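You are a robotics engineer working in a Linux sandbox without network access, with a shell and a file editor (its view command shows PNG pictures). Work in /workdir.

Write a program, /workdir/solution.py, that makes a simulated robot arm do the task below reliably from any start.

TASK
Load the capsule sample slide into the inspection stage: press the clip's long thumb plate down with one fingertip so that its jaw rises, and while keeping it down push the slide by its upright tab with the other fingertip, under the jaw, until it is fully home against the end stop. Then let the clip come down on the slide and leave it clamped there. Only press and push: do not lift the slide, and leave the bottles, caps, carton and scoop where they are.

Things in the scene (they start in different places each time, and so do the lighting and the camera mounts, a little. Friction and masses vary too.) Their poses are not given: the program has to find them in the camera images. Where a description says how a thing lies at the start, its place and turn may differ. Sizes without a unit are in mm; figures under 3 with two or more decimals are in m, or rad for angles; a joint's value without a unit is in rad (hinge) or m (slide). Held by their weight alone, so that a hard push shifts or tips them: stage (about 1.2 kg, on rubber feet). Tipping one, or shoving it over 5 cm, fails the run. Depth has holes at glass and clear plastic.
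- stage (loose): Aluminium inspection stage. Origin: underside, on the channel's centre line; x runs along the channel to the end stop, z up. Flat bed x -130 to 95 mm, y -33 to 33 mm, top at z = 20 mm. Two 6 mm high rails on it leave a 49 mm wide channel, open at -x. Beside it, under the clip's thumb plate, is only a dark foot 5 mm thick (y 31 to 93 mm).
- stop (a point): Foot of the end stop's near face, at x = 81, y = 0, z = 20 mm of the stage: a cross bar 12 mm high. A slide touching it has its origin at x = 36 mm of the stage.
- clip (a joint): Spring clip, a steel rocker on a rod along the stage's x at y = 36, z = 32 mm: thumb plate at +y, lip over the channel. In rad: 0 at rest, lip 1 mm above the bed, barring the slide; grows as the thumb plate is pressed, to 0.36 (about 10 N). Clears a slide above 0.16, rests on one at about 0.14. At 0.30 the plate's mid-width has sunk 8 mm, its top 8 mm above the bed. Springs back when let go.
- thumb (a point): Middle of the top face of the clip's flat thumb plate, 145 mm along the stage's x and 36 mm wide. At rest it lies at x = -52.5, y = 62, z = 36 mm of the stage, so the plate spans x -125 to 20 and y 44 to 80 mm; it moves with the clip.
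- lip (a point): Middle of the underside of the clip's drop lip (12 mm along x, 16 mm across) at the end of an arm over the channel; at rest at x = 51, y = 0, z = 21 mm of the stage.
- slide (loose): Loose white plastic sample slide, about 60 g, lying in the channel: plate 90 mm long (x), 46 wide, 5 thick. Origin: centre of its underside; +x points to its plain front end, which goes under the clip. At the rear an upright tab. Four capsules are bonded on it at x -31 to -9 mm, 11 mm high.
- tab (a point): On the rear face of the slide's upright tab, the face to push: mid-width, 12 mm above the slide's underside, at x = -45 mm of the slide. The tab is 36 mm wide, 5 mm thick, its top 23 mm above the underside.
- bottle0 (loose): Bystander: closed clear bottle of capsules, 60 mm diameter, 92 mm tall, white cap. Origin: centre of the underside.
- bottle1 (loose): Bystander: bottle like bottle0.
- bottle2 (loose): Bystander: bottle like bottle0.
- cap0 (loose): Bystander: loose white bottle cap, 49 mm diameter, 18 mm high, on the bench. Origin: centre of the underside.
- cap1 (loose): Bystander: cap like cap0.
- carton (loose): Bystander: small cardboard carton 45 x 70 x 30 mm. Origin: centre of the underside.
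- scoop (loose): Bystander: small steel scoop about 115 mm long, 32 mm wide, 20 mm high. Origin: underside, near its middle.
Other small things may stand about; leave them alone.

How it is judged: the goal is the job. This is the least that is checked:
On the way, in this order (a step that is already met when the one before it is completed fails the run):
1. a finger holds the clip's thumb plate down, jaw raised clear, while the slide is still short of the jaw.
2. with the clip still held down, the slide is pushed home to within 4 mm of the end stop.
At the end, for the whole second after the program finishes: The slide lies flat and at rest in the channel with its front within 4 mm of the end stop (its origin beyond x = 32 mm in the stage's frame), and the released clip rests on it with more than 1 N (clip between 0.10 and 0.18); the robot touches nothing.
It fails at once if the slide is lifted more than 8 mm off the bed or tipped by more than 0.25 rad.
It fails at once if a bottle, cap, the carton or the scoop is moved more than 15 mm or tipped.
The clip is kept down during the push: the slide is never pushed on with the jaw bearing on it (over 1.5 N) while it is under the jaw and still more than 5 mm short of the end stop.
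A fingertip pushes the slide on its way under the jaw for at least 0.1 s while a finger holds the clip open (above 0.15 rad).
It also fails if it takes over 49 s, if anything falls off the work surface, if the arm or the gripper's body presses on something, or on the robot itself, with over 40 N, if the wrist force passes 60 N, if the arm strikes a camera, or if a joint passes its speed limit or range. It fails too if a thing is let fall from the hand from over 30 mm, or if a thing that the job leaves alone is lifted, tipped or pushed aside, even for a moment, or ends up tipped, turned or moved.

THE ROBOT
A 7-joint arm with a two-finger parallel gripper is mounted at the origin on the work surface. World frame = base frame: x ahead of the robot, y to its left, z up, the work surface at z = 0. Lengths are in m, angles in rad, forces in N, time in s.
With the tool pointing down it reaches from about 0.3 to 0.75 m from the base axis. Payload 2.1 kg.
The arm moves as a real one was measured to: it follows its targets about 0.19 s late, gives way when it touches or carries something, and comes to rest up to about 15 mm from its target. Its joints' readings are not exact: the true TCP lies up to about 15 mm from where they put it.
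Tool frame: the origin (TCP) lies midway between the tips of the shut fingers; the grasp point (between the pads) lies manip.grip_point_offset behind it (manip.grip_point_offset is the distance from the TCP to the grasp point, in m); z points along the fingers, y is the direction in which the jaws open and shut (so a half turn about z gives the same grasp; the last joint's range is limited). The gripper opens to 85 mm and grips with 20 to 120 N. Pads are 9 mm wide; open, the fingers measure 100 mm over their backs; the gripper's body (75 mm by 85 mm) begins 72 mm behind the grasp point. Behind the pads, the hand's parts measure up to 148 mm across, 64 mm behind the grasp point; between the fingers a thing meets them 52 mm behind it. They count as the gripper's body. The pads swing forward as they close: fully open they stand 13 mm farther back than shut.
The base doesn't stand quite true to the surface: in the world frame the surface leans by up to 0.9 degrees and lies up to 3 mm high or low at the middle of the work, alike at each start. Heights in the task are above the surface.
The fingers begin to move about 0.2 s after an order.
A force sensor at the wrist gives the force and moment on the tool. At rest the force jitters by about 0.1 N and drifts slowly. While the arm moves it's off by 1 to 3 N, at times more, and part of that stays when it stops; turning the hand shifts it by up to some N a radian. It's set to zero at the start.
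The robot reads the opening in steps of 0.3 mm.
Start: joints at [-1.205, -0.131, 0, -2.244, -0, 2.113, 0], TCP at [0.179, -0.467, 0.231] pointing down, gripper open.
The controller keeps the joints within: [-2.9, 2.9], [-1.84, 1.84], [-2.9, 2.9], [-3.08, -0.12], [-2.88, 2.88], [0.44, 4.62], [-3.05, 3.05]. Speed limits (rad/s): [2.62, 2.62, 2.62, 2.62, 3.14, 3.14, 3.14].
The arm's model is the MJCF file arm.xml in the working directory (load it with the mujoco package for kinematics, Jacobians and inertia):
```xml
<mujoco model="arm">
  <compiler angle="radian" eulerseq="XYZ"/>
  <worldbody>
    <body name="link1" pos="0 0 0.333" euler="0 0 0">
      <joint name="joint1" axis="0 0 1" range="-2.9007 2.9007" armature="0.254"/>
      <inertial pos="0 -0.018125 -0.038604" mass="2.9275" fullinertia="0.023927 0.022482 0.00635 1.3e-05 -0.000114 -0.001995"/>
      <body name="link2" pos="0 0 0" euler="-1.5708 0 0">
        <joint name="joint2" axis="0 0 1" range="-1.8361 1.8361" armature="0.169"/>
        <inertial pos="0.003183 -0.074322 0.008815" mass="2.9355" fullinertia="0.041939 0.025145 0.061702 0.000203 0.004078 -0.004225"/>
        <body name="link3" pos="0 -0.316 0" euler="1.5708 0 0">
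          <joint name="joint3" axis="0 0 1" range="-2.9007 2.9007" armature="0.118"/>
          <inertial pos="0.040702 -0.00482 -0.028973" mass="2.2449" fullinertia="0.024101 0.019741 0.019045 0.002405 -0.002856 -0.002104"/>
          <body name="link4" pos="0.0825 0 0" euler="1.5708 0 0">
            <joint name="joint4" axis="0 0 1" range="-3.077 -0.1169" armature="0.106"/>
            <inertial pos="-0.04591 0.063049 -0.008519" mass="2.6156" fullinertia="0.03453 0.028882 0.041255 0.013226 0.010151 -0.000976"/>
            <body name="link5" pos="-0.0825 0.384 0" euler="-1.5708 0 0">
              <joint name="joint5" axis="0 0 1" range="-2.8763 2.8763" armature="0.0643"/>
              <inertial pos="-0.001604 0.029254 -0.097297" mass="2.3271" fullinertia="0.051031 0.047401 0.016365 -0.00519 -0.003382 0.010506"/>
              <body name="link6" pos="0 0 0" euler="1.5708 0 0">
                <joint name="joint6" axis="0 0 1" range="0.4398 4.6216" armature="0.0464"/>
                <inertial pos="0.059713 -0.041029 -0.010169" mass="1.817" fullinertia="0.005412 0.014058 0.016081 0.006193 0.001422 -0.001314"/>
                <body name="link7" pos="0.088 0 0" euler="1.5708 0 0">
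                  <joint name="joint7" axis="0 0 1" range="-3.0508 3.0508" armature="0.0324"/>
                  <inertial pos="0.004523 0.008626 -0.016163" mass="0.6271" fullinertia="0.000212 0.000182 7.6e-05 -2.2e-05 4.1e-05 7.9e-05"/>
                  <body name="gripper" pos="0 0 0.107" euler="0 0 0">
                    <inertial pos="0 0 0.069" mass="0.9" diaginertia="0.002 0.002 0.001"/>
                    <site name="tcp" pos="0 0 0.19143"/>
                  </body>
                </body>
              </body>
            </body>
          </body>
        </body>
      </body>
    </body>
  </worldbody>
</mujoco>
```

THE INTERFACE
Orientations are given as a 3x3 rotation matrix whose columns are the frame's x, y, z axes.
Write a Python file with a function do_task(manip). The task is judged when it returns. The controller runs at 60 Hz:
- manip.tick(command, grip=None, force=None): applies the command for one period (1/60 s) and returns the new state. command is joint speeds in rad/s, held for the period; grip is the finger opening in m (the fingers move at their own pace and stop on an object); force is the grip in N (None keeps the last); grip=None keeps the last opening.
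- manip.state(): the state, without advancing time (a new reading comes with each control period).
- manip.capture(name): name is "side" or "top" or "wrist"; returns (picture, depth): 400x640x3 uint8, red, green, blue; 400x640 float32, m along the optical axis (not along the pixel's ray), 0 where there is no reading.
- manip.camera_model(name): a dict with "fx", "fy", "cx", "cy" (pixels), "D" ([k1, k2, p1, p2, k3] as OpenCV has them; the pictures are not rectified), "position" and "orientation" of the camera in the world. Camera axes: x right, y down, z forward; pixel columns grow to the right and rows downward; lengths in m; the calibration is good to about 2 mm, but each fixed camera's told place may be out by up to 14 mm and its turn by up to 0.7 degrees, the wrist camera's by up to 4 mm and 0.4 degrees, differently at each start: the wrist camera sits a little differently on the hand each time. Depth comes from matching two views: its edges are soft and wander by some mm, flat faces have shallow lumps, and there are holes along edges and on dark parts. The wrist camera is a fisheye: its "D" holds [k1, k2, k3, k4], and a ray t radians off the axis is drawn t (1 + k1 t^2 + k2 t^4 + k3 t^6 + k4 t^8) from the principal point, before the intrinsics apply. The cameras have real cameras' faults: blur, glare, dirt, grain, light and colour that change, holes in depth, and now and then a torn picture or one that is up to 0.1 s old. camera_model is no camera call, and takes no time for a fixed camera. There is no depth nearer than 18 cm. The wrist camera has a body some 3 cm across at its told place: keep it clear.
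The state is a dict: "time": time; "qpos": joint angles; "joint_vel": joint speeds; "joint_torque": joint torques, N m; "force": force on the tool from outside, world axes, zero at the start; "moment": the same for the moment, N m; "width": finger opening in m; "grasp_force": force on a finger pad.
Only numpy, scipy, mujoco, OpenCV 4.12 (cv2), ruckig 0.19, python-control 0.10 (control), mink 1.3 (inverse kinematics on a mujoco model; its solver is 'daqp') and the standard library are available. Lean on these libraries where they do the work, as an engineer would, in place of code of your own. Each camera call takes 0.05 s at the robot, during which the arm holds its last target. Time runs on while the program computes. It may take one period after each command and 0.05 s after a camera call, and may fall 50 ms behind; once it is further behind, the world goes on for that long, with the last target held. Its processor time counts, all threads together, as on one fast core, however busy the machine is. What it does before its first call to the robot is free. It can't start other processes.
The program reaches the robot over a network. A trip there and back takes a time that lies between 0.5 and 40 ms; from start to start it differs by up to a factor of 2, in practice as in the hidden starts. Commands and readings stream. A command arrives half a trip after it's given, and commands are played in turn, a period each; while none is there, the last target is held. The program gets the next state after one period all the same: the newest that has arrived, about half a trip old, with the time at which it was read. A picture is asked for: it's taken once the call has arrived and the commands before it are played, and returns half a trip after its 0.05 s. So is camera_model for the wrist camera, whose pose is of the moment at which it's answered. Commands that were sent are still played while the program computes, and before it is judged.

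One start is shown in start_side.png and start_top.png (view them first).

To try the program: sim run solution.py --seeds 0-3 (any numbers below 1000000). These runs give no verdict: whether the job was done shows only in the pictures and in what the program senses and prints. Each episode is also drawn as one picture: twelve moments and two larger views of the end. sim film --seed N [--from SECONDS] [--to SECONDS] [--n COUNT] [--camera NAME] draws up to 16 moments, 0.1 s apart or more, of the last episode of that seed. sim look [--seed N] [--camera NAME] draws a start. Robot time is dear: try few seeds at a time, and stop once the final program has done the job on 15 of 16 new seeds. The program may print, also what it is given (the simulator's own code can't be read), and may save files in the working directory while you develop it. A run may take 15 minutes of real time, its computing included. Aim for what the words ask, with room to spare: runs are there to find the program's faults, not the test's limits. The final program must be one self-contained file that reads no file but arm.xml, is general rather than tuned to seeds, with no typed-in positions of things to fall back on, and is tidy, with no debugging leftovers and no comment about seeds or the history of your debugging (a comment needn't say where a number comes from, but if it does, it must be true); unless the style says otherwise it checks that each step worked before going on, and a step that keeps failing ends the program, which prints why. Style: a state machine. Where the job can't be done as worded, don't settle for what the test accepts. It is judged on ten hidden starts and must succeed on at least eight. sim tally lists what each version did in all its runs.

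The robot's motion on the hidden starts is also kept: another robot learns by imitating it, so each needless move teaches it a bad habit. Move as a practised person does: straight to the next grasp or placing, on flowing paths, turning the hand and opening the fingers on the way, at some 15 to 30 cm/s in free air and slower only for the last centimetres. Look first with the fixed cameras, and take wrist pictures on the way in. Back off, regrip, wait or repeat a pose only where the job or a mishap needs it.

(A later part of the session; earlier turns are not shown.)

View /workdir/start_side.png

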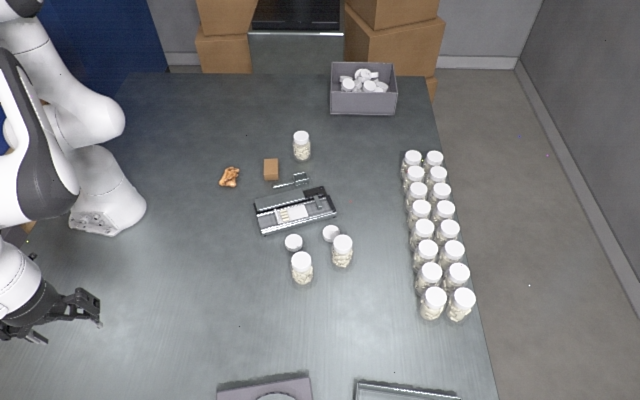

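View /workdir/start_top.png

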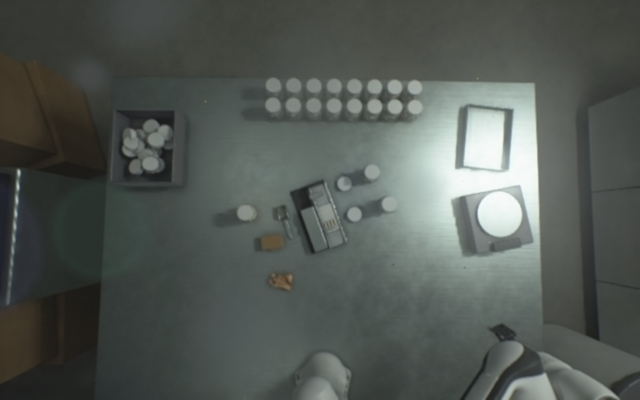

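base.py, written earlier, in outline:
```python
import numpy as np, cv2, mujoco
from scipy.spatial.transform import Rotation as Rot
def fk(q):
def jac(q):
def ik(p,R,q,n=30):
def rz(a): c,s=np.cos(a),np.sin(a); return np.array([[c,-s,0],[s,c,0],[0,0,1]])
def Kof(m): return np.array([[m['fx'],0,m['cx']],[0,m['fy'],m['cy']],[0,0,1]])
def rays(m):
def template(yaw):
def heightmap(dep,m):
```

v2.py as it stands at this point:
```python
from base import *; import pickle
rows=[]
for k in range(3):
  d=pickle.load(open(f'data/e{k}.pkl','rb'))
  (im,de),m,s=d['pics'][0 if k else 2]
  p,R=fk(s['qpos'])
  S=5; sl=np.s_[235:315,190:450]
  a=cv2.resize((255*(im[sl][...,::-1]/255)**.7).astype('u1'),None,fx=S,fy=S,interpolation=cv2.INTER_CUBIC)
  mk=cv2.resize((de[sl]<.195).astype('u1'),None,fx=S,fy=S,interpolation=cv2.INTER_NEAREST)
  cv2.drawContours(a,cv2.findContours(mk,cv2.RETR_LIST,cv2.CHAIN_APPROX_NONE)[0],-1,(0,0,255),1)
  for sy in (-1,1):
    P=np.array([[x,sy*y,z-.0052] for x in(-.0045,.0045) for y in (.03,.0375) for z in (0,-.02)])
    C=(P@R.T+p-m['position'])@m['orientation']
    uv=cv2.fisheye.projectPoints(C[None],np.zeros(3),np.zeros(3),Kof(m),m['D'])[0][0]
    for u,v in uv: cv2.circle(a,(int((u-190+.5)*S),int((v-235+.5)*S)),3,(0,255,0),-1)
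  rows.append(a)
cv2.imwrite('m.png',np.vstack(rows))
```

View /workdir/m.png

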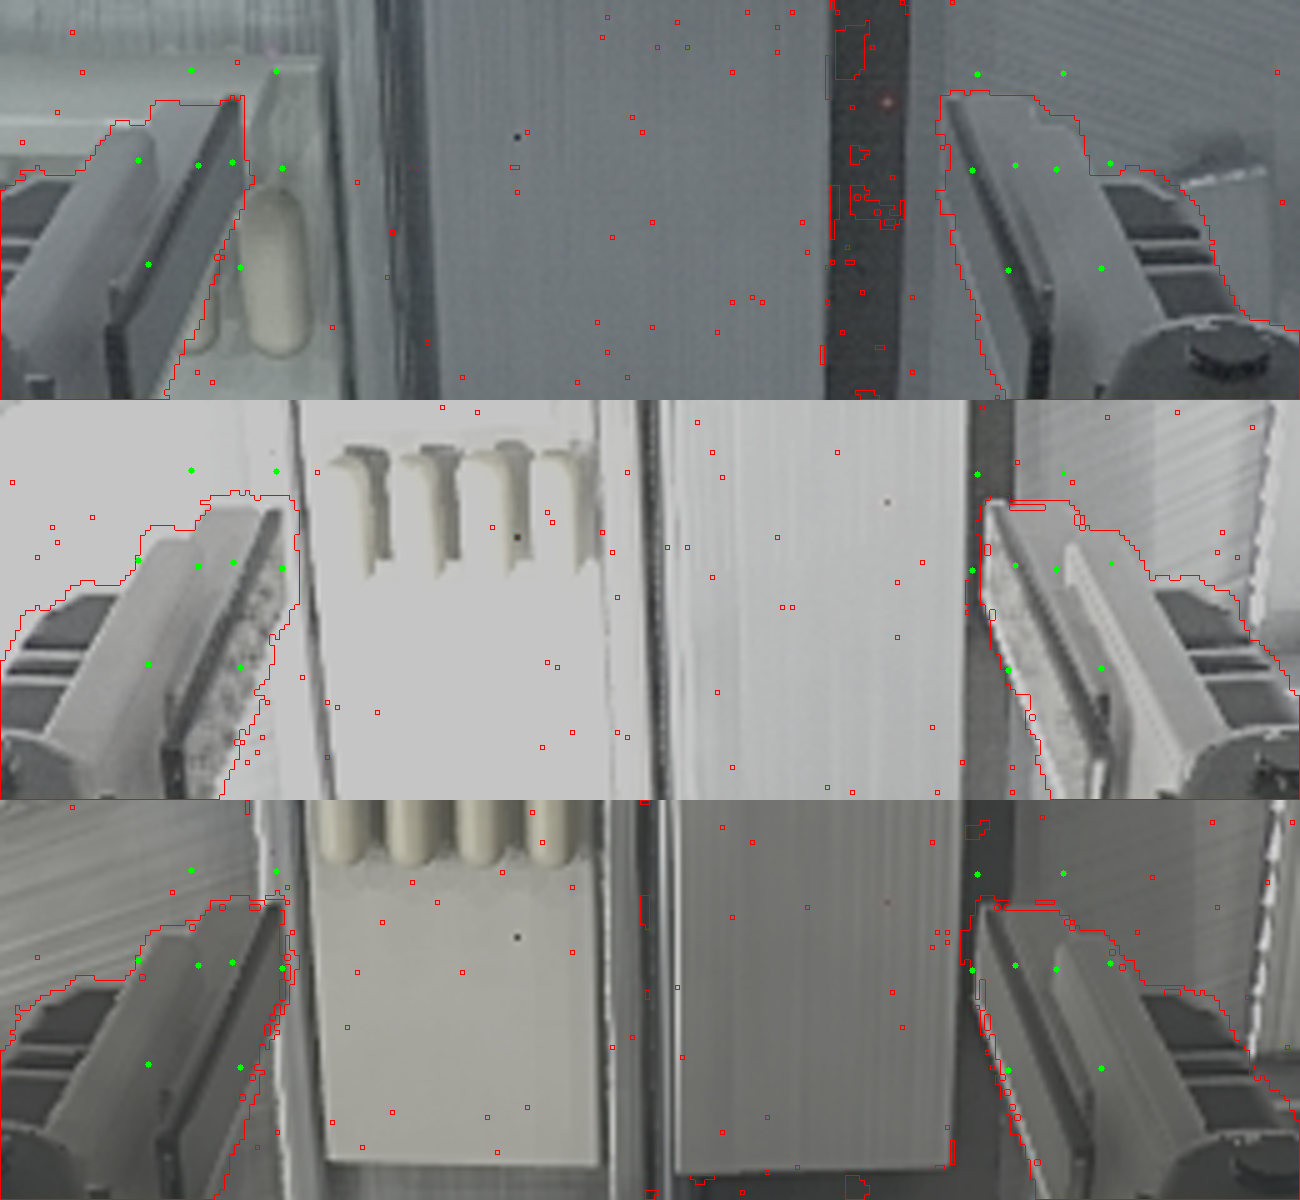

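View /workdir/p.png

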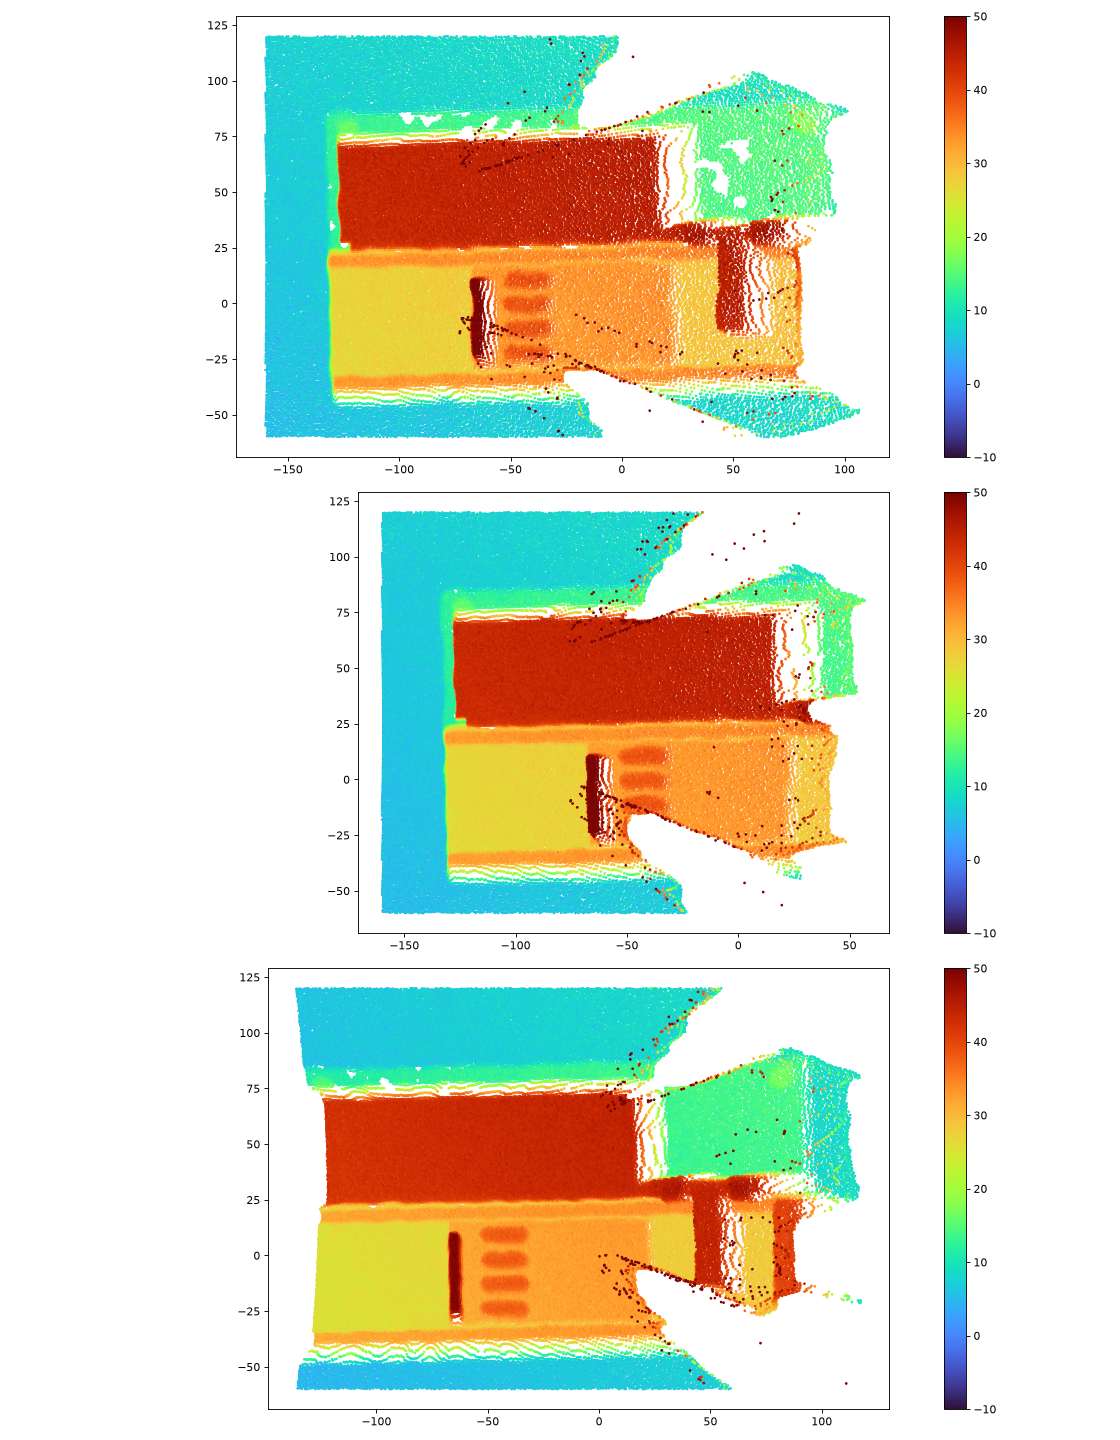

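```bash
cd /workdir; cat > head.py <<'E'
"""Load the sample slide into the inspection stage.

The half-open hand comes down with one fingertip on the clip's thumb plate and the other in the
channel behind the slide's tab. One stroke along the stage then pushes the slide home while the
first fingertip glides along the plate and keeps the jaw up.
"""
from collections import deque
from dataclasses import dataclass

import cv2
import mink
import mujoco
import numpy as np
from ruckig import InputParameter, OutputParameter, Result, Ruckig
from scipy.spatial.transform import Rotation

cv2.setNumThreads(1)
DT = 1 / 60

# The stage, in its own frame (m).
PLATE_REAR, PLATE_FRONT = -0.125, 0.020
PLATE_INNER, PLATE_OUTER = 0.032, 0.080     # with the web that joins the plate to the rod
PLATE_TOP = 0.036
ROD_Y = 0.036
TAB_TOP, TAB_THICKNESS = 0.043, 0.005
TAB_HOME = -0.009                           # the tab's rear face when the slide is home

# The hand.
OPENING = 0.060
TIP_SETBACK = 0.0052                        # fingertips behind the TCP at this opening
OPEN_TIP_SETBACK = 0.013
PAD_HALF_WIDTH = 0.0045
HAND_DOWN = np.diag([1.0, -1.0, -1.0])


class Failure(Exception):
    """A step did not work; the text says why."""


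@dataclass
class Frame:
    origin: np.ndarray
    axes: np.ndarray

    def to_world(self, points):
        return np.asarray(points) @ self.axes.T + self.origin

    def to_local(self, points):
        return (np.asarray(points) - self.origin) @ self.axes


def turn(yaw):
    return Rotation.from_euler("z", yaw).as_matrix()


# ---------------------------------------------------------------------------------- perception

class Camera:
    """Turns one camera's depth pictures into points."""

    def __init__(self, model):
        self.pose = Frame(np.array(model["position"]), np.array(model["orientation"]))
        self.focal = model["fx"]
        self.matrix = np.array([[model["fx"], 0, model["cx"]], [0, model["fy"], model["cy"]], [0, 0, 1]])
        self.distortion = np.array(model["D"], float)
        self.lens = cv2.fisheye if len(self.distortion) == 4 else cv2
        u, v = np.meshgrid(np.arange(0.0, 640, 2), np.arange(0.0, 400, 2))
        self.rays = self.unproject(np.dstack([u, v])).reshape(*u.shape, 3)

    def unproject(self, pixels):
        xy = self.lens.undistortPoints(np.reshape(pixels, (-1, 1, 2)), self.matrix, self.distortion)
        return cv2.convertPointsToHomogeneous(xy)[:, 0]

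    def points(self, depth, pose):
        """World points of every second pixel, and which of them have a reading."""
        depth = depth[::2, ::2]
        return pose.to_world(self.rays * depth[..., None]), depth > 0.19


def fit_plane(points, bands):
    """Coefficients of z = a x + b y + c through the bulk of the points, trimmed to ever finer bands."""
    design = np.c_[points[:, :2], np.ones(len(points))]
    plane = np.array([0, 0, np.percentile(points[:, 2], 35)])
    for band in bands:
        near = np.abs(design @ plane - points[:, 2]) < band
        if near.sum() < 30:
            raise Failure("no flat surface in the depth picture")
        plane = np.linalg.lstsq(design[near], points[near, 2], rcond=None)[0]
    return plane


def height_above(plane, points):
    return points[..., 2] - points[..., :2] @ plane[:2] - plane[2]


def opened(mask, size):
    return cv2.morphologyEx(mask.astype(np.uint8), cv2.MORPH_OPEN, np.ones((size, size), np.uint8))


def without_specks(mask):
    return cv2.medianBlur(mask.astype(np.uint8), 3)


class StageSearch:
    """Finds the stage in a fixed camera's depth by matching its relief at every turn."""

    CELL = 0.004
    CORNER = np.array([0.15, -0.5])         # the map covers the arm's reach
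    SHAPE = (188, 250)
    HALF = 40
    MIDDLE = np.array([-0.0175, 0.030, 0])  # middle of the stage's outline
    RELIEF = ((-0.130, 0.095, 0.031, 0.093, 0.005),
              (-0.130, 0.095, -0.033, PLATE_INNER, 0.023),
              (PLATE_REAR, PLATE_FRONT, PLATE_INNER, PLATE_OUTER, PLATE_TOP))
    MAX_MISFIT = 0.008

    def __init__(self):
        steps = np.arange(-self.HALF, self.HALF + 1) * self.CELL
        grid = np.dstack(np.meshgrid(steps, steps, [0], indexing="ij"))
        self.templates = []
        for yaw in np.radians(np.arange(-180, 180, 4)):
            local = grid @ turn(yaw)
            window = (np.abs(local[..., 0]) < 0.128) & (np.abs(local[..., 1]) < 0.075)
            x, y, _ = np.moveaxis(local + self.MIDDLE, -1, 0)
            relief = np.zeros(window.shape, np.float32)
            for x0, x1, y0, y1, z in self.RELIEF:
                relief[(x > x0) & (x < x1) & (y > y0) & (y < y1)] = z
            self.templates.append((yaw, relief, window.astype(np.float32)))

    def find(self, camera, depth):
        points, valid = camera.points(depth, camera.pose)
        points = points[valid]
        cells = np.floor((points[:, :2] - self.CORNER) / self.CELL).astype(int)
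        inside = np.all((cells >= 0) & (cells < self.SHAPE), axis=1)
        points, cells = points[inside], tuple(cells[inside].T)
        bench = fit_plane(points[::3], (0.03, 0.012, 0.008))
        total, count = np.zeros((2, *self.SHAPE), np.float32)
        np.add.at(total, cells, np.clip(height_above(bench, points), -0.01, 0.06))
        np.add.at(count, cells, 1)
        heights = cv2.GaussianBlur(total, (0, 0), 1) / (cv2.GaussianBlur(count, (0, 0), 1) + 1e-3)

        matches = []
        for yaw, relief, window in self.templates:
            error = (cv2.matchTemplate(heights ** 2, window, cv2.TM_CCORR)
                     - 2 * cv2.matchTemplate(heights, relief, cv2.TM_CCORR) + np.sum(relief ** 2))
            least, _, (column, row), _ = cv2.minMaxLoc(error)
            matches.append((least / window.sum(), yaw, row, column))
        misfit, yaw, row, column = min(matches)
        if misfit > self.MAX_MISFIT ** 2:
            raise Failure("nothing on the bench has the stage's shape")
        middle = self.CORNER + (np.array([row, column]) + self.HALF + 0.5) * self.CELL
        return Frame(np.r_[middle, 0] - turn(yaw) @ self.MIDDLE, turn(yaw))


def correct_mount(camera, mount, depth, width):
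    """Shift the wrist camera's told mount so that the open fingertips are where it sees them.

    The fingers are too near for depth, so they show as two holes in it.
    """
    corner = mount.to_local([-PAD_HALF_WIDTH, 0, -OPEN_TIP_SETBACK])
    hand = opened(depth < 0.19, 5).astype(bool)
    _, labels = cv2.connectedComponents(hand.astype(np.uint8))
    hand &= np.isin(labels, labels[-1])
    middle = hand.shape[1] // 2
    tips = []
    for side, outward in ((hand[:, middle - 1::-1], -1), (hand[:, middle:], 1)):
        side = side[:, :140]
        top = np.argmax(side.any(axis=1))
        inner = np.median(np.argmax(side[top + 3:top + 15], axis=1))
        tips.append([middle - 0.5 + outward * inner, top + 1])
    left, right = camera.unproject(np.array(tips)) * corner[2]
    shift = corner - (left + right) / 2
    if abs(np.linalg.norm(right - left) - width) > 0.006 or np.linalg.norm(shift) > 0.008:
        raise Failure("the fingertips are not clear in the wrist picture")
    return Frame(mount.to_world(shift), mount.axes)


@dataclass
class Sighting:
    stage: Frame
    tab: float      # x of the tab's rear face in the stage's frame
    clip: float     # the clip's angle


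def measure_stage(points, valid, guess):
    """Refine the stage's pose from wrist depth, by the outline of the thumb plate."""
    local = guess.to_local(points)
    valid = valid & (np.linalg.norm(local[..., :2] - [-0.05, 0.03], axis=-1) < 0.2)
    if valid.sum() < 2000:
        raise Failure("the stage is out of the wrist camera's view")
    bench = fit_plane(local[valid][::8], (0.012, 0.005, 0.002, 0.002))
    normal = np.r_[-bench[:2], 1]
    tilt = Rotation.align_vectors(normal, [0, 0, 1])[0].as_matrix()
    level = Frame(guess.to_world([0, 0, bench[2]]), guess.axes @ tilt)
    local = level.to_local(points)
    height = local[..., 2]

    raised = opened(without_specks(valid & (height > 0.029) & (height < 0.040)), 13)
    count, labels = cv2.connectedComponents(raised)
    expected = np.array([PLATE_REAR + PLATE_FRONT, PLATE_INNER + PLATE_OUTER]) / 2
    offsets = [np.linalg.norm(np.median(local[labels == i, :2], axis=0) - expected) for i in range(1, count)]
    if not offsets or min(offsets) > 0.06:
        raise Failure("the thumb plate is not in the wrist picture")
    core = labels == 1 + np.argmin(offsets)
    top = fit_plane(local[core], (0.005, 0.002, 0.001))
    on_top = valid & (np.abs(height_above(top, local)) < 0.003)
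    plate = opened(without_specks(on_top), 13).astype(bool) & on_top
    plate &= cv2.dilate(core.astype(np.uint8), np.ones((7, 7), np.uint8)).astype(bool)
    angle = cv2.minAreaRect(local[plate, :2].astype(np.float32))[2]
    axes = turn(np.radians((angle + 45) % 90 - 45))
    (rear, inner), (front, outer) = np.percentile((local[plate] @ axes)[:, :2], [0.2, 99.8], axis=0)
    if abs(outer - inner - (PLATE_OUTER - PLATE_INNER)) > 0.005 or not 0.09 < front - rear < 0.155:
        raise Failure("the thumb plate's outline has the wrong size")
    origin = axes @ [rear - PLATE_REAR, (inner + outer) / 2 - expected[1], 0]
    stage = Frame(level.to_world(origin), level.axes @ axes)

    x, y, z = np.moveaxis(stage.to_local(points), -1, 0)
    tab = opened(valid & (np.abs(z - TAB_TOP) < 0.004) & (np.abs(y) < 0.02) & (x > -0.13) & (x < 0.02), 2)
    if tab.sum() < 8:
        raise Failure("the slide's tab is not in the wrist picture")
    clip = -np.arctan(top[:2] @ axes[:2, 1])
    return Sighting(stage, np.median(x[tab > 0]) - TAB_THICKNESS / 2, clip)
E
cat > t1.py <<'E'
from head import *; from base import fk; import pickle,time
np.set_printoptions(precision=2,suppress=True)
S=StageSearch()
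for k in range(3):
  d=pickle.load(open(f'data/e{k}.pkl','rb'))
  for n in ('side','top'):
    t=time.time(); 
    try: g=S.find(Camera(d[n+'_m']),d[n][1]); print(n,g.origin*1000,np.degrees(np.arctan2(g.axes[1,0],g.axes[0,0])),time.time()-t)
    except Failure as e: print(n,e)
  W=Camera(d['wrist_m']); h=Frame(*fk(d['s']['qpos']))
  mount=Frame(h.to_local(W.pose.origin),h.axes.T@W.pose.axes)
  m2=correct_mount(W,mount,d['wrist'][1],d['s']['width']); print('mount',(m2.origin-mount.origin)*1000)
  for (im,de),m,s in d['pics']:
    h=Frame(*fk(s['qpos'])); t=time.time()
    try:
      r=measure_stage(*W.points(de,Frame(h.to_world(m2.origin),h.axes@m2.axes)),g)
      print(r.stage.origin*1000,Rotation.from_matrix(r.stage.axes).as_euler('xyz',degrees=True),round(r.tab*1000,1),round(r.clip,3),round(time.time()-t,3))
    except Failure as e: print(e)
# lag fit
from scipy.optimize import least_squares
d=pickle.load(open(f'data/e1.pkl','rb')); L=d['log'][:195]
T=np.array([fk(q)[0] for q,s in L]); A=np.array([fk(s['qpos'])[0] for q,s in L])
for dl in range(0,9):
  def f(p):
    x=T[0].copy(); o=[]
    for i in range(len(T)): x+=(T[max(0,i-dl)]-x)*min(1,DT/p[0]); o.append(x.copy())
    return (np.array(o)-A-p[1:])[20:].ravel()
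  r=least_squares(f,[.1,0,0,0]); print(dl,r.x*1000,np.sqrt(np.mean(r.fun**2))*1000)
E
sed -i 's/grid = np.dstack(np.meshgrid(steps, steps, \[0\], indexing="ij"))/grid = np.dstack(np.meshgrid(steps, steps, [0.0], indexing="ij"))/' head.py; OMP_NUM_THREADS=1 python t1.py
```

```text
side [618.71 175.79   0.  ] 19.999999999999996 0.07664775848388672
top [608.19 197.71   0.  ] 24.0 0.0724022388458252
mount [-1.98 -3.63  0.49]
[624.63 174.99  10.45] [-0.04 -0.84 20.8 ] -76.8 -0.008 0.011
[623.87 174.81   9.96] [-0.03 -0.81 20.71] -76.5 -0.004 0.009
[623.16 174.32   9.84] [-0.05 -0.85 20.74] -76.8 -0.004 0.008
[623.54 173.91   9.38] [-0.05 -0.9  20.81] -75.4 -0.003 0.008
side [ 602.18 -100.18    0.  ] -19.999999999999996 0.064697265625
top [ 618.18 -108.18    0.  ] -19.999999999999996 0.06521725654602051
mount [-2.79  1.47  0.69]
[ 616.64 -114.96    9.02] [ -0.13  -0.71 -21.91] -58.9 -0.005 0.008
[ 616.23 -114.64    8.71] [ -0.14  -0.69 -21.59] -59.2 -0.004 0.01
[ 616.42 -114.46    8.61] [ -0.15  -0.72 -21.48] -59.4 -0.004 0.009
[ 617.03 -116.11    8.17] [ -0.19  -0.78 -21.79] -60.2 -0.005 0.009
side [576.55   4.34   0.  ] -15.999999999999996 0.0659639835357666
top [576.55 -11.66   0.  ] -15.999999999999996 0.06644892692565918
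mount [-3.19  1.34  0.79]
[569.81 -17.24   7.31] [  0.46  -0.63 -19.33] -66.6 -0.005 0.01
[568.04 -17.62   6.84] [  0.44  -0.61 -19.04] -65.9 -0.005 0.009
[568.5  -17.8    6.52] [  0.42  -0.57 -18.79] -66.8 -0.005 0.009
[572.68 -19.82   6.13] [  0.4   -0.66 -18.79] -70.0 -0.005 0.01
0 [183.91   9.05  -1.56  -0.17] 2.820668215643916
1 [167.8    8.99  -1.64  -0.16] 2.323714233019238
2 [151.57   8.95  -1.7   -0.15] 1.8967716803421977
3 [135.23   8.91  -1.75  -0.15] 1.5583303890367843
4 [118.78   8.9   -1.77  -0.14] 1.3297232372366454
5 [102.21   8.89  -1.79  -0.14] 1.2226360995068868
6 [85.54  8.9  -1.78 -0.14] 1.220897876566698
7 [68.77  8.92 -1.77 -0.15] 1.28284573174085
8 [51.91  8.95 -1.74 -0.15] 1.3648017461734134
```

```bash
cd /workdir; cat > arm_part.py <<'E'


# -------------------------------------------------------------------------------------- motion

class Arm:
    """Streams smooth moves of the point midway between the fingertips.

    A pose is six numbers: that point in the world, and the rotation vector that turns the hand
    from pointing straight down. The arm is soft and sticks, so a trim, integrated from the
    difference between the expected and the read pose, is added to the planned pose.
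    """

    DELAY_TICKS, LAG = 5, 0.10              # how the arm follows its target
    TRIM_GAIN = 3.0                         # 1/s
    TRIM_LIMIT = np.array([0.025] * 3 + [0.06] * 3)
    JOINT_SPEED = 1.5
    FORCE_LIMIT = 30.0

    def __init__(self, manip):
        self.manip = manip
        self.model = mujoco.MjModel.from_xml_path("arm.xml")
        self.data = mujoco.MjData(self.model)
        self.state = manip.state()
        self.target = mink.Configuration(self.model, self.state["qpos"])
        self.reach = mink.FrameTask("tcp", "site", position_cost=1.0, orientation_cost=0.5)
        self.posture = mink.PostureTask(self.model, cost=[0, 0, 0.005, 0, 0, 0, 0])
        self.posture.set_target(np.zeros(7))
        speeds = {self.model.joint(i).name: self.JOINT_SPEED for i in range(7)}
        self.limits = [mink.ConfigurationLimit(self.model, min_distance_from_limits=0.05),
                       mink.VelocityLimit(self.model, speeds)]

        self.pose = self.pose_at(self.state["qpos"])
        self.planner, self.plan, self.step_out = Ruckig(6, DT), InputParameter(6), OutputParameter(6)
        self.plan.current_position = self.plan.target_position = self.pose
        self.move_to(self.pose, 0.1)
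        self.sent = deque([self.pose] * self.DELAY_TICKS, self.DELAY_TICKS)
        self.expected = self.pose.copy()
        self.trim = np.zeros(6)
        self.forces = deque([self.state["force"]], 30)

    @property
    def time(self):
        return self.state["time"]

    @property
    def planned(self):
        return np.array(self.plan.current_position)

    def hand_at(self, joints):
        self.data.qpos[:] = joints
        mujoco.mj_kinematics(self.model, self.data)
        tcp = self.data.site("tcp")
        return Frame(tcp.xpos.copy(), tcp.xmat.reshape(3, 3).copy())

    def pose_at(self, joints):
        hand = self.hand_at(joints)
        return np.r_[hand.to_world([0, 0, -TIP_SETBACK]), Rotation.from_matrix(hand.axes @ HAND_DOWN).as_rotvec()]

    def force(self, ticks):
        """The wrist force, averaged over the last ticks."""
        return np.mean(list(self.forces)[-ticks:], axis=0)

    def move_to(self, pose, speed, end_velocity=(0, 0, 0), acceleration=0.7):
        """Head for a pose, blending from the move under way."""
        way = np.abs(pose[:3] - self.planned[:3])
        share = np.maximum(way / (np.linalg.norm(way) + 1e-9), 0.3)
        self.plan.target_position = pose
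        self.plan.target_velocity = np.r_[end_velocity, 0, 0, 0]
        self.plan.max_velocity = np.r_[np.maximum(speed * share, np.abs(end_velocity) + 1e-4), [1.0] * 3]
        self.plan.max_acceleration = [acceleration] * 3 + [2.0] * 3
        self.plan.max_jerk = [5.0] * 3 + [15.0] * 3
        self.arrived = False

    def step(self):
        """Play one period of the move."""
        if not self.arrived:
            self.arrived = self.planner.update(self.plan, self.step_out) == Result.Finished
            self.step_out.pass_to_input(self.plan)
        pose = self.planned + self.trim
        axes = Rotation.from_rotvec(pose[3:]).as_matrix() @ HAND_DOWN
        self.reach.set_target(mink.SE3.from_rotation_and_translation(
            mink.SO3.from_matrix(axes), pose[:3] + TIP_SETBACK * axes[:, 2]))
        speeds = mink.solve_ik(self.target, [self.reach, self.posture], DT, "daqp", 1e-4, limits=self.limits)
        self.target.integrate_inplace(speeds, DT)
        self.update(self.manip.tick(speeds, grip=OPENING))
        self.trim = np.clip(self.trim + self.TRIM_GAIN * DT * (self.expected - self.pose),
                            -self.TRIM_LIMIT, self.TRIM_LIMIT)
        if np.linalg.norm(self.force(3)) > self.FORCE_LIMIT:
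            raise Failure("the hand met something hard")

    def update(self, state):
        for _ in range(round((state["time"] - self.time) / DT)):
            self.expected += (self.sent[0] - self.expected) * DT / self.LAG
            self.sent.append(self.planned)
        self.state = state
        self.pose = self.pose_at(state["qpos"])
        self.forces.append(state["force"])

    def wrist_depth(self):
        """A wrist depth picture and the hand's frame when it was taken."""
        before = self.state["qpos"]
        _, depth = self.manip.capture("wrist")
        self.update(self.manip.state())
        return depth, self.hand_at((before + self.state["qpos"]) / 2)
E
cat > dev.py <<'E'
import pickle,os,numpy as np
class Rec:
    def __init__(s,m): s.m=m; s.log=[]; s.pics=[]; s.extra=None; s.grip_point_offset=m.grip_point_offset
    def tick(s,c,grip=None,force=None):
        st=s.m.tick(c,grip=grip,force=force); s.log.append((np.array(c),st,s.extra() if s.extra else None)); return st
    def state(s): return s.m.state()
    def capture(s,n):
        a=s.m.state(); r=s.m.capture(n); s.pics.append((n,r,a,s.m.state())); return r
    def camera_model(s,n):
        r=s.m.camera_model(n); s.pics.append((n+'_m',r,None,None)); return r
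    def save(s,tag,**k):
        name=f"data/{tag}_{abs(hash(tuple(np.round(next(p[1]['position'] for p in s.pics if p[0]=='top_m'),5))))%100000}.pkl"
        pickle.dump(dict(log=s.log,pics=s.pics,**k),open(name,'wb')); print('saved',name)
E
cat head.py arm_part.py > lib.py
cat > ex2.py <<'E'
import sys; sys.path.insert(0,'/workdir')
from lib import *
from dev import Rec
S=StageSearch()
def do_task(m):
    m=Rec(m); top=Camera(m.camera_model('top')); W=Camera(m.camera_model('wrist')); arm=Arm(m)
    h=arm.hand_at(arm.state['qpos']); mount=Frame(h.to_local(W.pose.origin),h.axes.T@W.pose.axes)
    mount=correct_mount(W,mount,m.capture('wrist')[1],arm.state['width'])
    st=S.find(top,m.capture('top')[1])
    m.extra=lambda:(arm.planned,arm.pose,arm.trim.copy())
    def P(x,z): return np.r_[st.to_world([x,.034,z]),Rotation.from_matrix(st.axes).as_rotvec()]
    def run(hold=0,stop=lambda:False):
        while not arm.arrived and not stop(): arm.step()
        for _ in range(int(hold*60)): arm.step()
    def look():
        de,h=arm.wrist_depth(); r=measure_stage(*W.points(de,Frame(h.to_world(mount.origin),h.axes@mount.axes)),st); print(arm.time,r.stage.origin,r.tab,r.clip); return r
    arm.move_to(P(-.085,.15),.3,(0,0,-.08)); run(); r=look(); st=r.stage
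    arm.move_to(P(r.tab-.015,.09),.15,(0,0,-.06)); run(); r=look(); st=r.stage
    x=r.tab-.015
    arm.move_to(P(x,.045),.1); run(.5); F0=arm.force(15)
    F=lambda:(arm.force(4)-F0)@st.axes
    arm.move_to(P(x,.0235),.008); run(0,lambda:F()[2]>15)
    arm.move_to(P(x,.0275),.02); run(1)
    arm.move_to(P(-.008,.0275),.03); run(.5,lambda:F()[0]<-14)
    arm.move_to(P(-.020,.0275),.03); run(.2)
    arm.move_to(P(-.03,.13),.15); run(.4)
    try: look()
    except Failure as e: print(e)
    m.save('probe',st=(st.origin,st.axes),F0=F0)
E
sim run ex2.py --seeds 0-1
```

```text
seed 0: ran (14.97 s, 0.12 s of it while the program computed)
  peaks (forces smoothed over 0.04 s; joint_speed as a share of its limit): {'wrist_N': 23.36, 'joint_speed': 0.26}
  printed:
    2.6083 [ 0.61914814 -0.11190665  0.00796484] -0.0599729844567476 -0.0008038888342091296
    3.175 [ 0.61819968 -0.11255579  0.00606883] -0.06027027101275358 -0.006443752412740246
    13.6083 [ 0.61962882 -0.11695048  0.00770954] -0.01023199193353244 0.12260686758666046
    saved data/probe_39690.pkl
seed 1: ran (16.21 s, 0.07 s of it while the program computed)
  peaks (forces smoothed over 0.04 s; joint_speed as a share of its limit): {'wrist_N': 21.01, 'joint_speed': 0.3}
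  printed:
    3.275 [0.62571973 0.17814169 0.00985037] -0.07699764996866788 -0.0034795488609491564
    3.925 [0.62305381 0.17360549 0.00856513] -0.07670499494870756 -0.002554185178041787
    14.9083 [0.62262923 0.17472283 0.00923977] -0.010404600878605756 0.12137534264003254
    saved data/probe_69856.pkl
seed 0 drawn, picture: /workdir/pics/film_6_0.png
seed 1 drawn, picture: /workdir/pics/film_6_1.png
2 run
```

```bash
cd /workdir; cat > pl.py <<'E'
import sys,pickle,numpy as np
import matplotlib; matplotlib.use('Agg'); import matplotlib.pyplot as plt
from scipy.spatial.transform import Rotation as R
fs=sys.argv[2:]; t0=float(sys.argv[1])
fig,ax=plt.subplots(5,len(fs),figsize=(19,15),squeeze=False)
for k,f in enumerate(fs):
  d=pickle.load(open(f,'rb')); o,A=d['st']; L=[l for l in d['log'] if l[1]['time']>t0]
  t=np.array([l[1]['time'] for l in L]); pl=np.array([l[2][0] for l in L]); po=np.array([l[2][1] for l in L])
  a=(pl[:,:3]-o)@A*1000; b=(po[:,:3]-o)@A*1000; F=(np.array([l[1]['force'] for l in L])-d['F0'])@A
  ax[0,k].plot(t,a[:,0],t,b[:,0]); ax[0,k].set_ylim(-100,5); ax[0,k].set_title(f)
  ax[1,k].plot(t,a[:,2],t,b[:,2],t,b[:,1],t,[l[1]['width']*1000-20 for l in L]); ax[1,k].set_ylim(20,48)
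  ax[2,k].plot(t,F)
  ax[3,k].plot(t,np.degrees((R.from_matrix(A).inv()*R.from_rotvec(po[:,3:])).as_rotvec())); ax[3,k].set_ylim(-2,2)
  if len(fs)<3: ax[4,k].plot(b[:,2],F[:,2],'.-'); ax[4,k].set_xlim(20,45)
  else:
    T=np.array([l[1]['time'] for l in d['log']]); Q=np.array([l[2][1][:3] for l in d['log']]); ax[4,k].plot(T[1:],np.linalg.norm(np.diff(Q,axis=0),axis=1)/np.diff(T))
  for r in ax[:,k]: r.grid()
plt.tight_layout(); plt.savefig('p.png',dpi=90)
E
python pl.py 2.5 data/probe_39690.pkl data/probe_69856.pkl
```

View /workdir/p.png

View /workdir/pics/film_6_0.png

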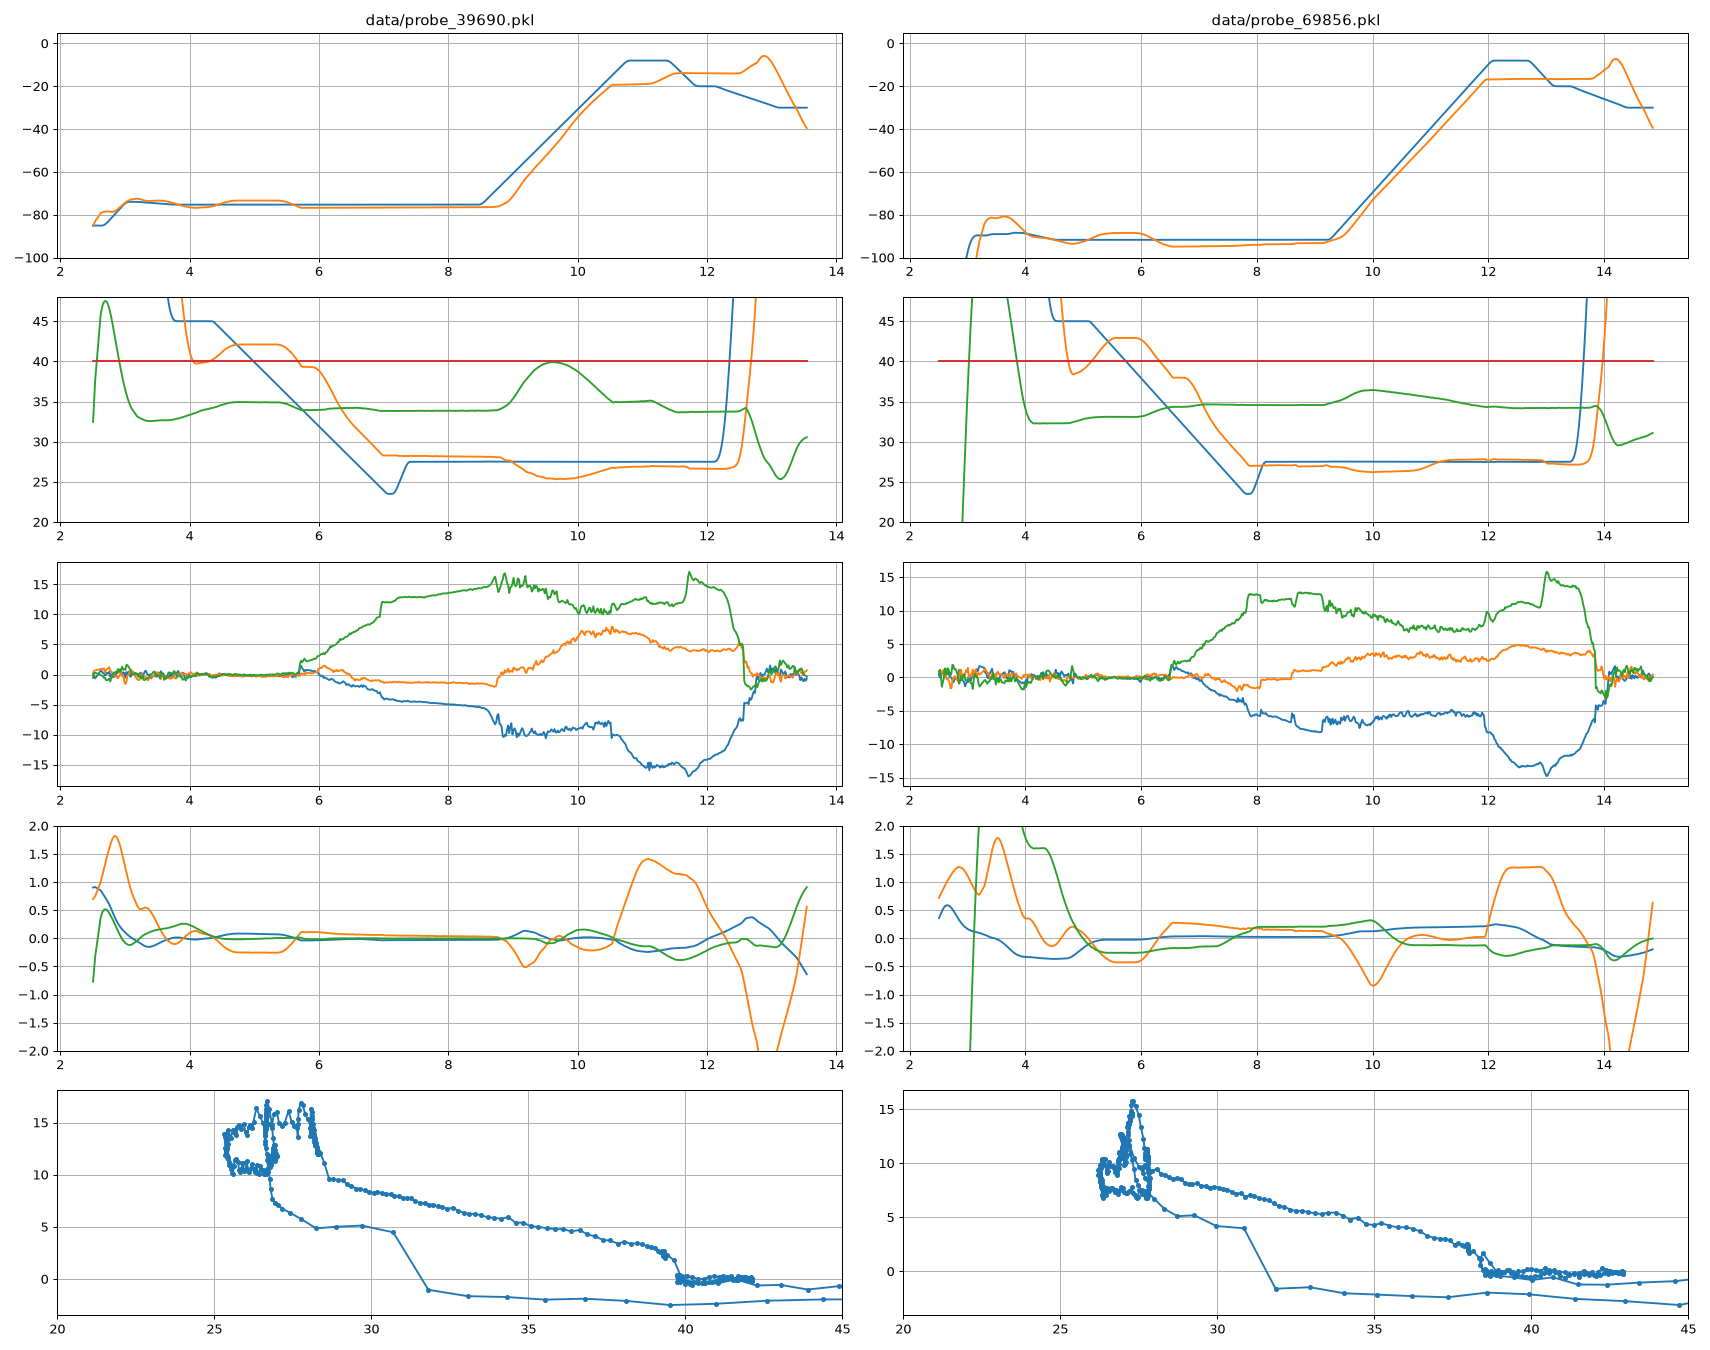

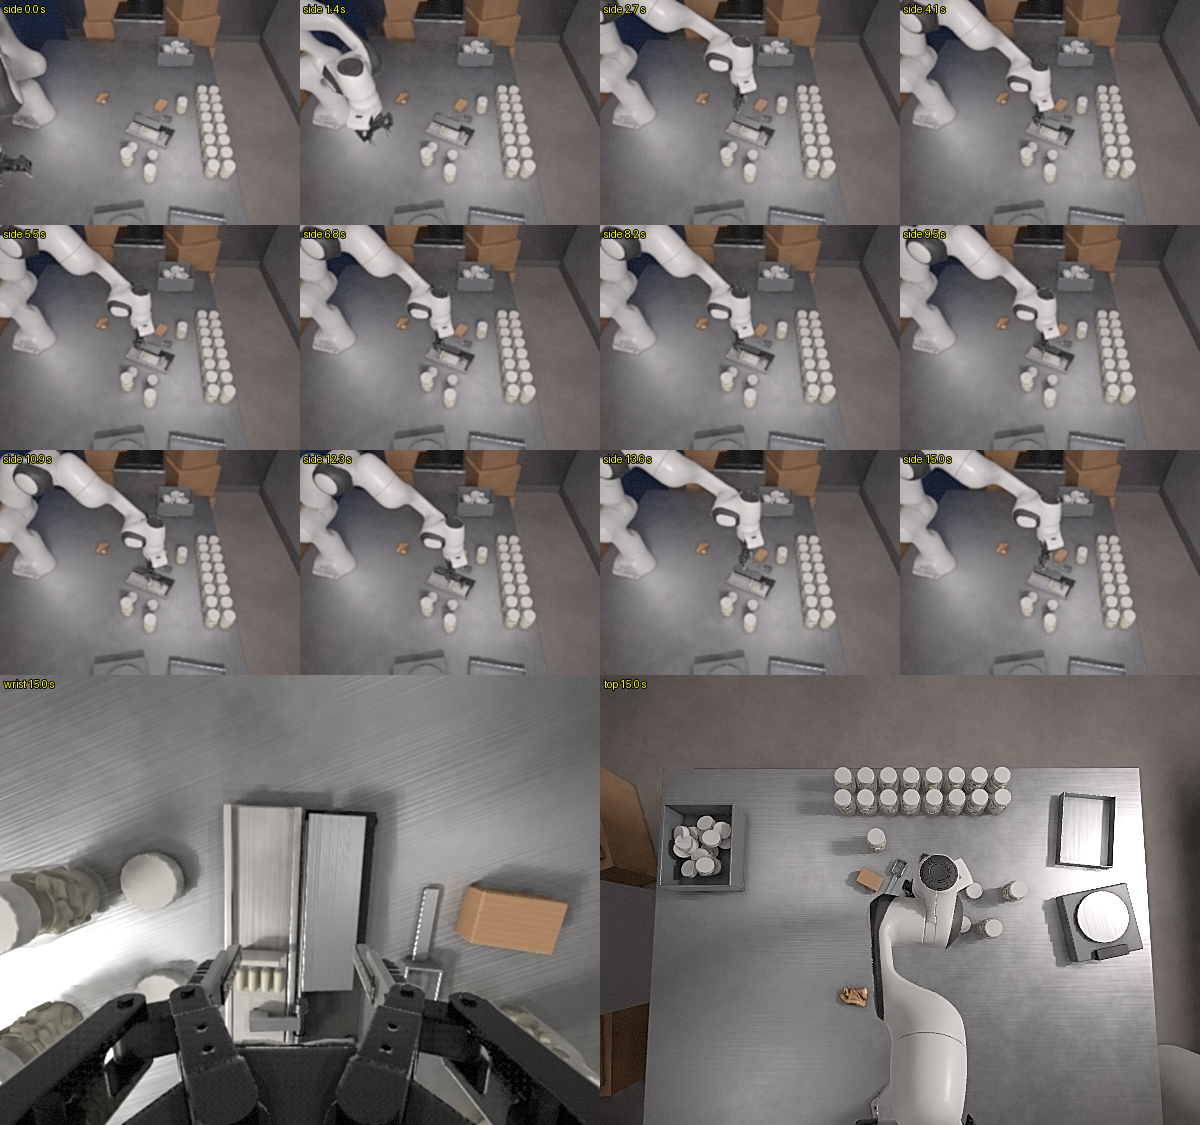

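```bash
cd /workdir; cat > idn.py <<'E'
from base import *; import pickle
from scipy.optimize import least_squares
np.set_printoptions(precision=2,suppress=True,linewidth=150)
def load(f):
    d=pickle.load(open(f,'rb')); L=d['log']
    q0=np.array([-1.205,-.131,0,-2.244,0,2.113,0])
    if f.startswith('data/e'): qt=np.array([l[0] for l in L])-d['s']['qpos']+q0
    else: qt=q0+np.cumsum([l[0] for l in L],0)/60
    g=lambda k:np.array([l[1][k] for l in L])
    return g('time'),qt,g('qpos'),g('joint_vel'),g('joint_torque'),g('force'),g('moment')
for f in ('data/e0.pkl','data/e1.pkl','data/probe_39690.pkl'):
  t,qt,q,v,tau,F,Mo=load(f)
  G=[];Js=[]
  for a,b in zip(q,v):
    Js.append(jac(a)); D.qvel[:]=b; mujoco.mj_forward(M,D); G.append(D.qfrc_bias.copy())
  Js=np.array(Js); y=tau-np.array(G)
  print(f,y[[5,180,190,300]])
  for dl in (0,1,2,3,4):
    e=np.roll(qt,dl,0)-q; A=np.zeros((len(t),7,7+7+4+7))
    for j in range(7): A[:,j,j]=e[:,j]; A[:,j,7+j]=-v[:,j]; A[:,j,18+j]=1
    for k,(x,s) in enumerate(((e,np.s_[:3]),(e,np.s_[3:]),(-v,np.s_[:3]),(-v,np.s_[3:]))):
      A[:,:,14+k]=np.einsum('nij,nik,nk->nj',Js[:,s],Js[:,s],x)
    c,r,*_=np.linalg.lstsq(A[10:].reshape(-1,25),y[10:].ravel(),rcond=None); print(dl,c[:18],np.sqrt(r/y.size))
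E
python idn.py
```

```text
data/e0.pkl [[ 0.08 -0.14  0.02  0.2   0.03  0.05  0.09]
 [ 0.    0.12  0.6   1.47 -0.71  0.87  0.1 ]
 [ 0.01  0.18  0.57  1.43 -0.75  0.83  0.05]
 [ 0.73 -0.21 -0.44  0.35 -0.81  0.91  0.35]]
0 [ 43.15  24.58  43.38  29.27  21.66  19.9    6.39   7.79   4.24   7.72   5.43   2.97   2.87   0.5  164.44  11.54  24.78   2.15] [0.17]
1 [ 46.4   25.93  46.55  31.38  23.98  19.98   5.3    7.66   4.44   7.65   5.78   3.18   2.67   0.18 197.72  12.    27.36   2.02] [0.16]
2 [ 49.49  27.75  49.28  32.88  24.97  20.23   4.08   7.3    4.68   7.31   5.97   3.12   2.43  -0.17 238.28  11.66  30.09   1.75] [0.16]
3 [ 51.95  30.46  51.36  33.24  23.51  21.01   3.13   6.59   5.02   6.63   5.92   2.69   2.22  -0.47 286.38   9.92  32.73   1.29] [0.17]
4 [ 53.16  34.55  52.63  31.94  19.06  22.76   3.14   5.46   5.46   5.57   5.58   1.92   2.09  -0.65 340.6    6.21  34.82   0.64] [0.19]
data/e1.pkl [[ 0.04 -0.16  0.05  0.18 -0.01  0.08  0.07]
 [ 0.09  0.11  0.58  1.49 -0.68  0.92  0.21]
 [ 0.07  0.1   0.63  1.46 -0.73  0.89  0.26]
 [ 0.63 -0.34 -0.47  0.42 -0.74  0.92  0.27]]
0 [ 46.41  28.08  47.58  30.93  20.95  20.93   7.88  10.1    4.96  10.03   6.6    3.06   3.16   0.14 170.79  10.1   23.92   1.26] [0.14]
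1 [ 48.42  30.61  48.58  31.58  21.01  22.44   6.53   9.11   5.25   9.03   6.64   3.     3.25  -0.12 205.2    7.97  27.47   0.77] [0.13]
2 [ 50.18  33.98  48.68  31.37  20.07  24.37   5.55   7.82   5.62   7.66   6.47   2.78   3.34  -0.22 244.99   4.88  30.94   0.23] [0.13]
3 [ 51.59  38.38  47.86  30.12  18.33  26.75   5.56   6.19   6.08   5.95   6.09   2.43   3.42  -0.09 289.35   0.79  33.98  -0.31] [0.13]
4 [ 52.52  43.84  46.21  27.78  16.35  29.57   7.07   4.25   6.59   3.96   5.49   2.08   3.49   0.29 336.33  -4.17  36.09  -0.78] [0.14]
data/probe_39690.pkl [[ 0.07 -0.11  0.06  0.23 -0.02  0.04  0.11]
 [ 0.34 -1.17 -0.24  0.41 -0.73  0.97  0.08]
 [ 0.57  0.62 -0.02 -0.52 -0.69  0.88  0.16]
 [ 0.25 -0.45 -0.23 -0.29 -0.71  0.21  0.3 ]]
0 [ 74.24  50.45  50.06  -0.79  19.34  21.08  13.01  16.02  10.45   8.46   0.58  -9.64   2.54   1.82 272.28  -9.4   40.17  -1.21] [0.47]
1 [ 74.97  51.45  58.71   0.16  22.15  20.69  13.05  15.04  10.16   8.99   0.85  -9.16   2.24   1.29 283.25  -8.64  38.67  -1.12] [0.4]
2 [ 74.68  52.16  68.15   0.92  24.99  20.13  13.03  13.84   9.76   9.44   1.01  -8.7    1.89   0.72 293.35  -7.81  36.63  -1.05] [0.35]
3 [ 73.51  52.6   78.04   1.47  27.77  19.42  12.96  12.48   9.26   9.74   1.07  -8.28   1.51   0.16 302.31  -6.92  34.06  -1.  ] [0.31]
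4 [ 71.74  52.77  88.     1.77  30.4   18.57  12.84  11.05   8.67   9.78   1.03  -7.91   1.11  -0.4  309.91  -5.96  30.94  -0.96] [0.3]
```

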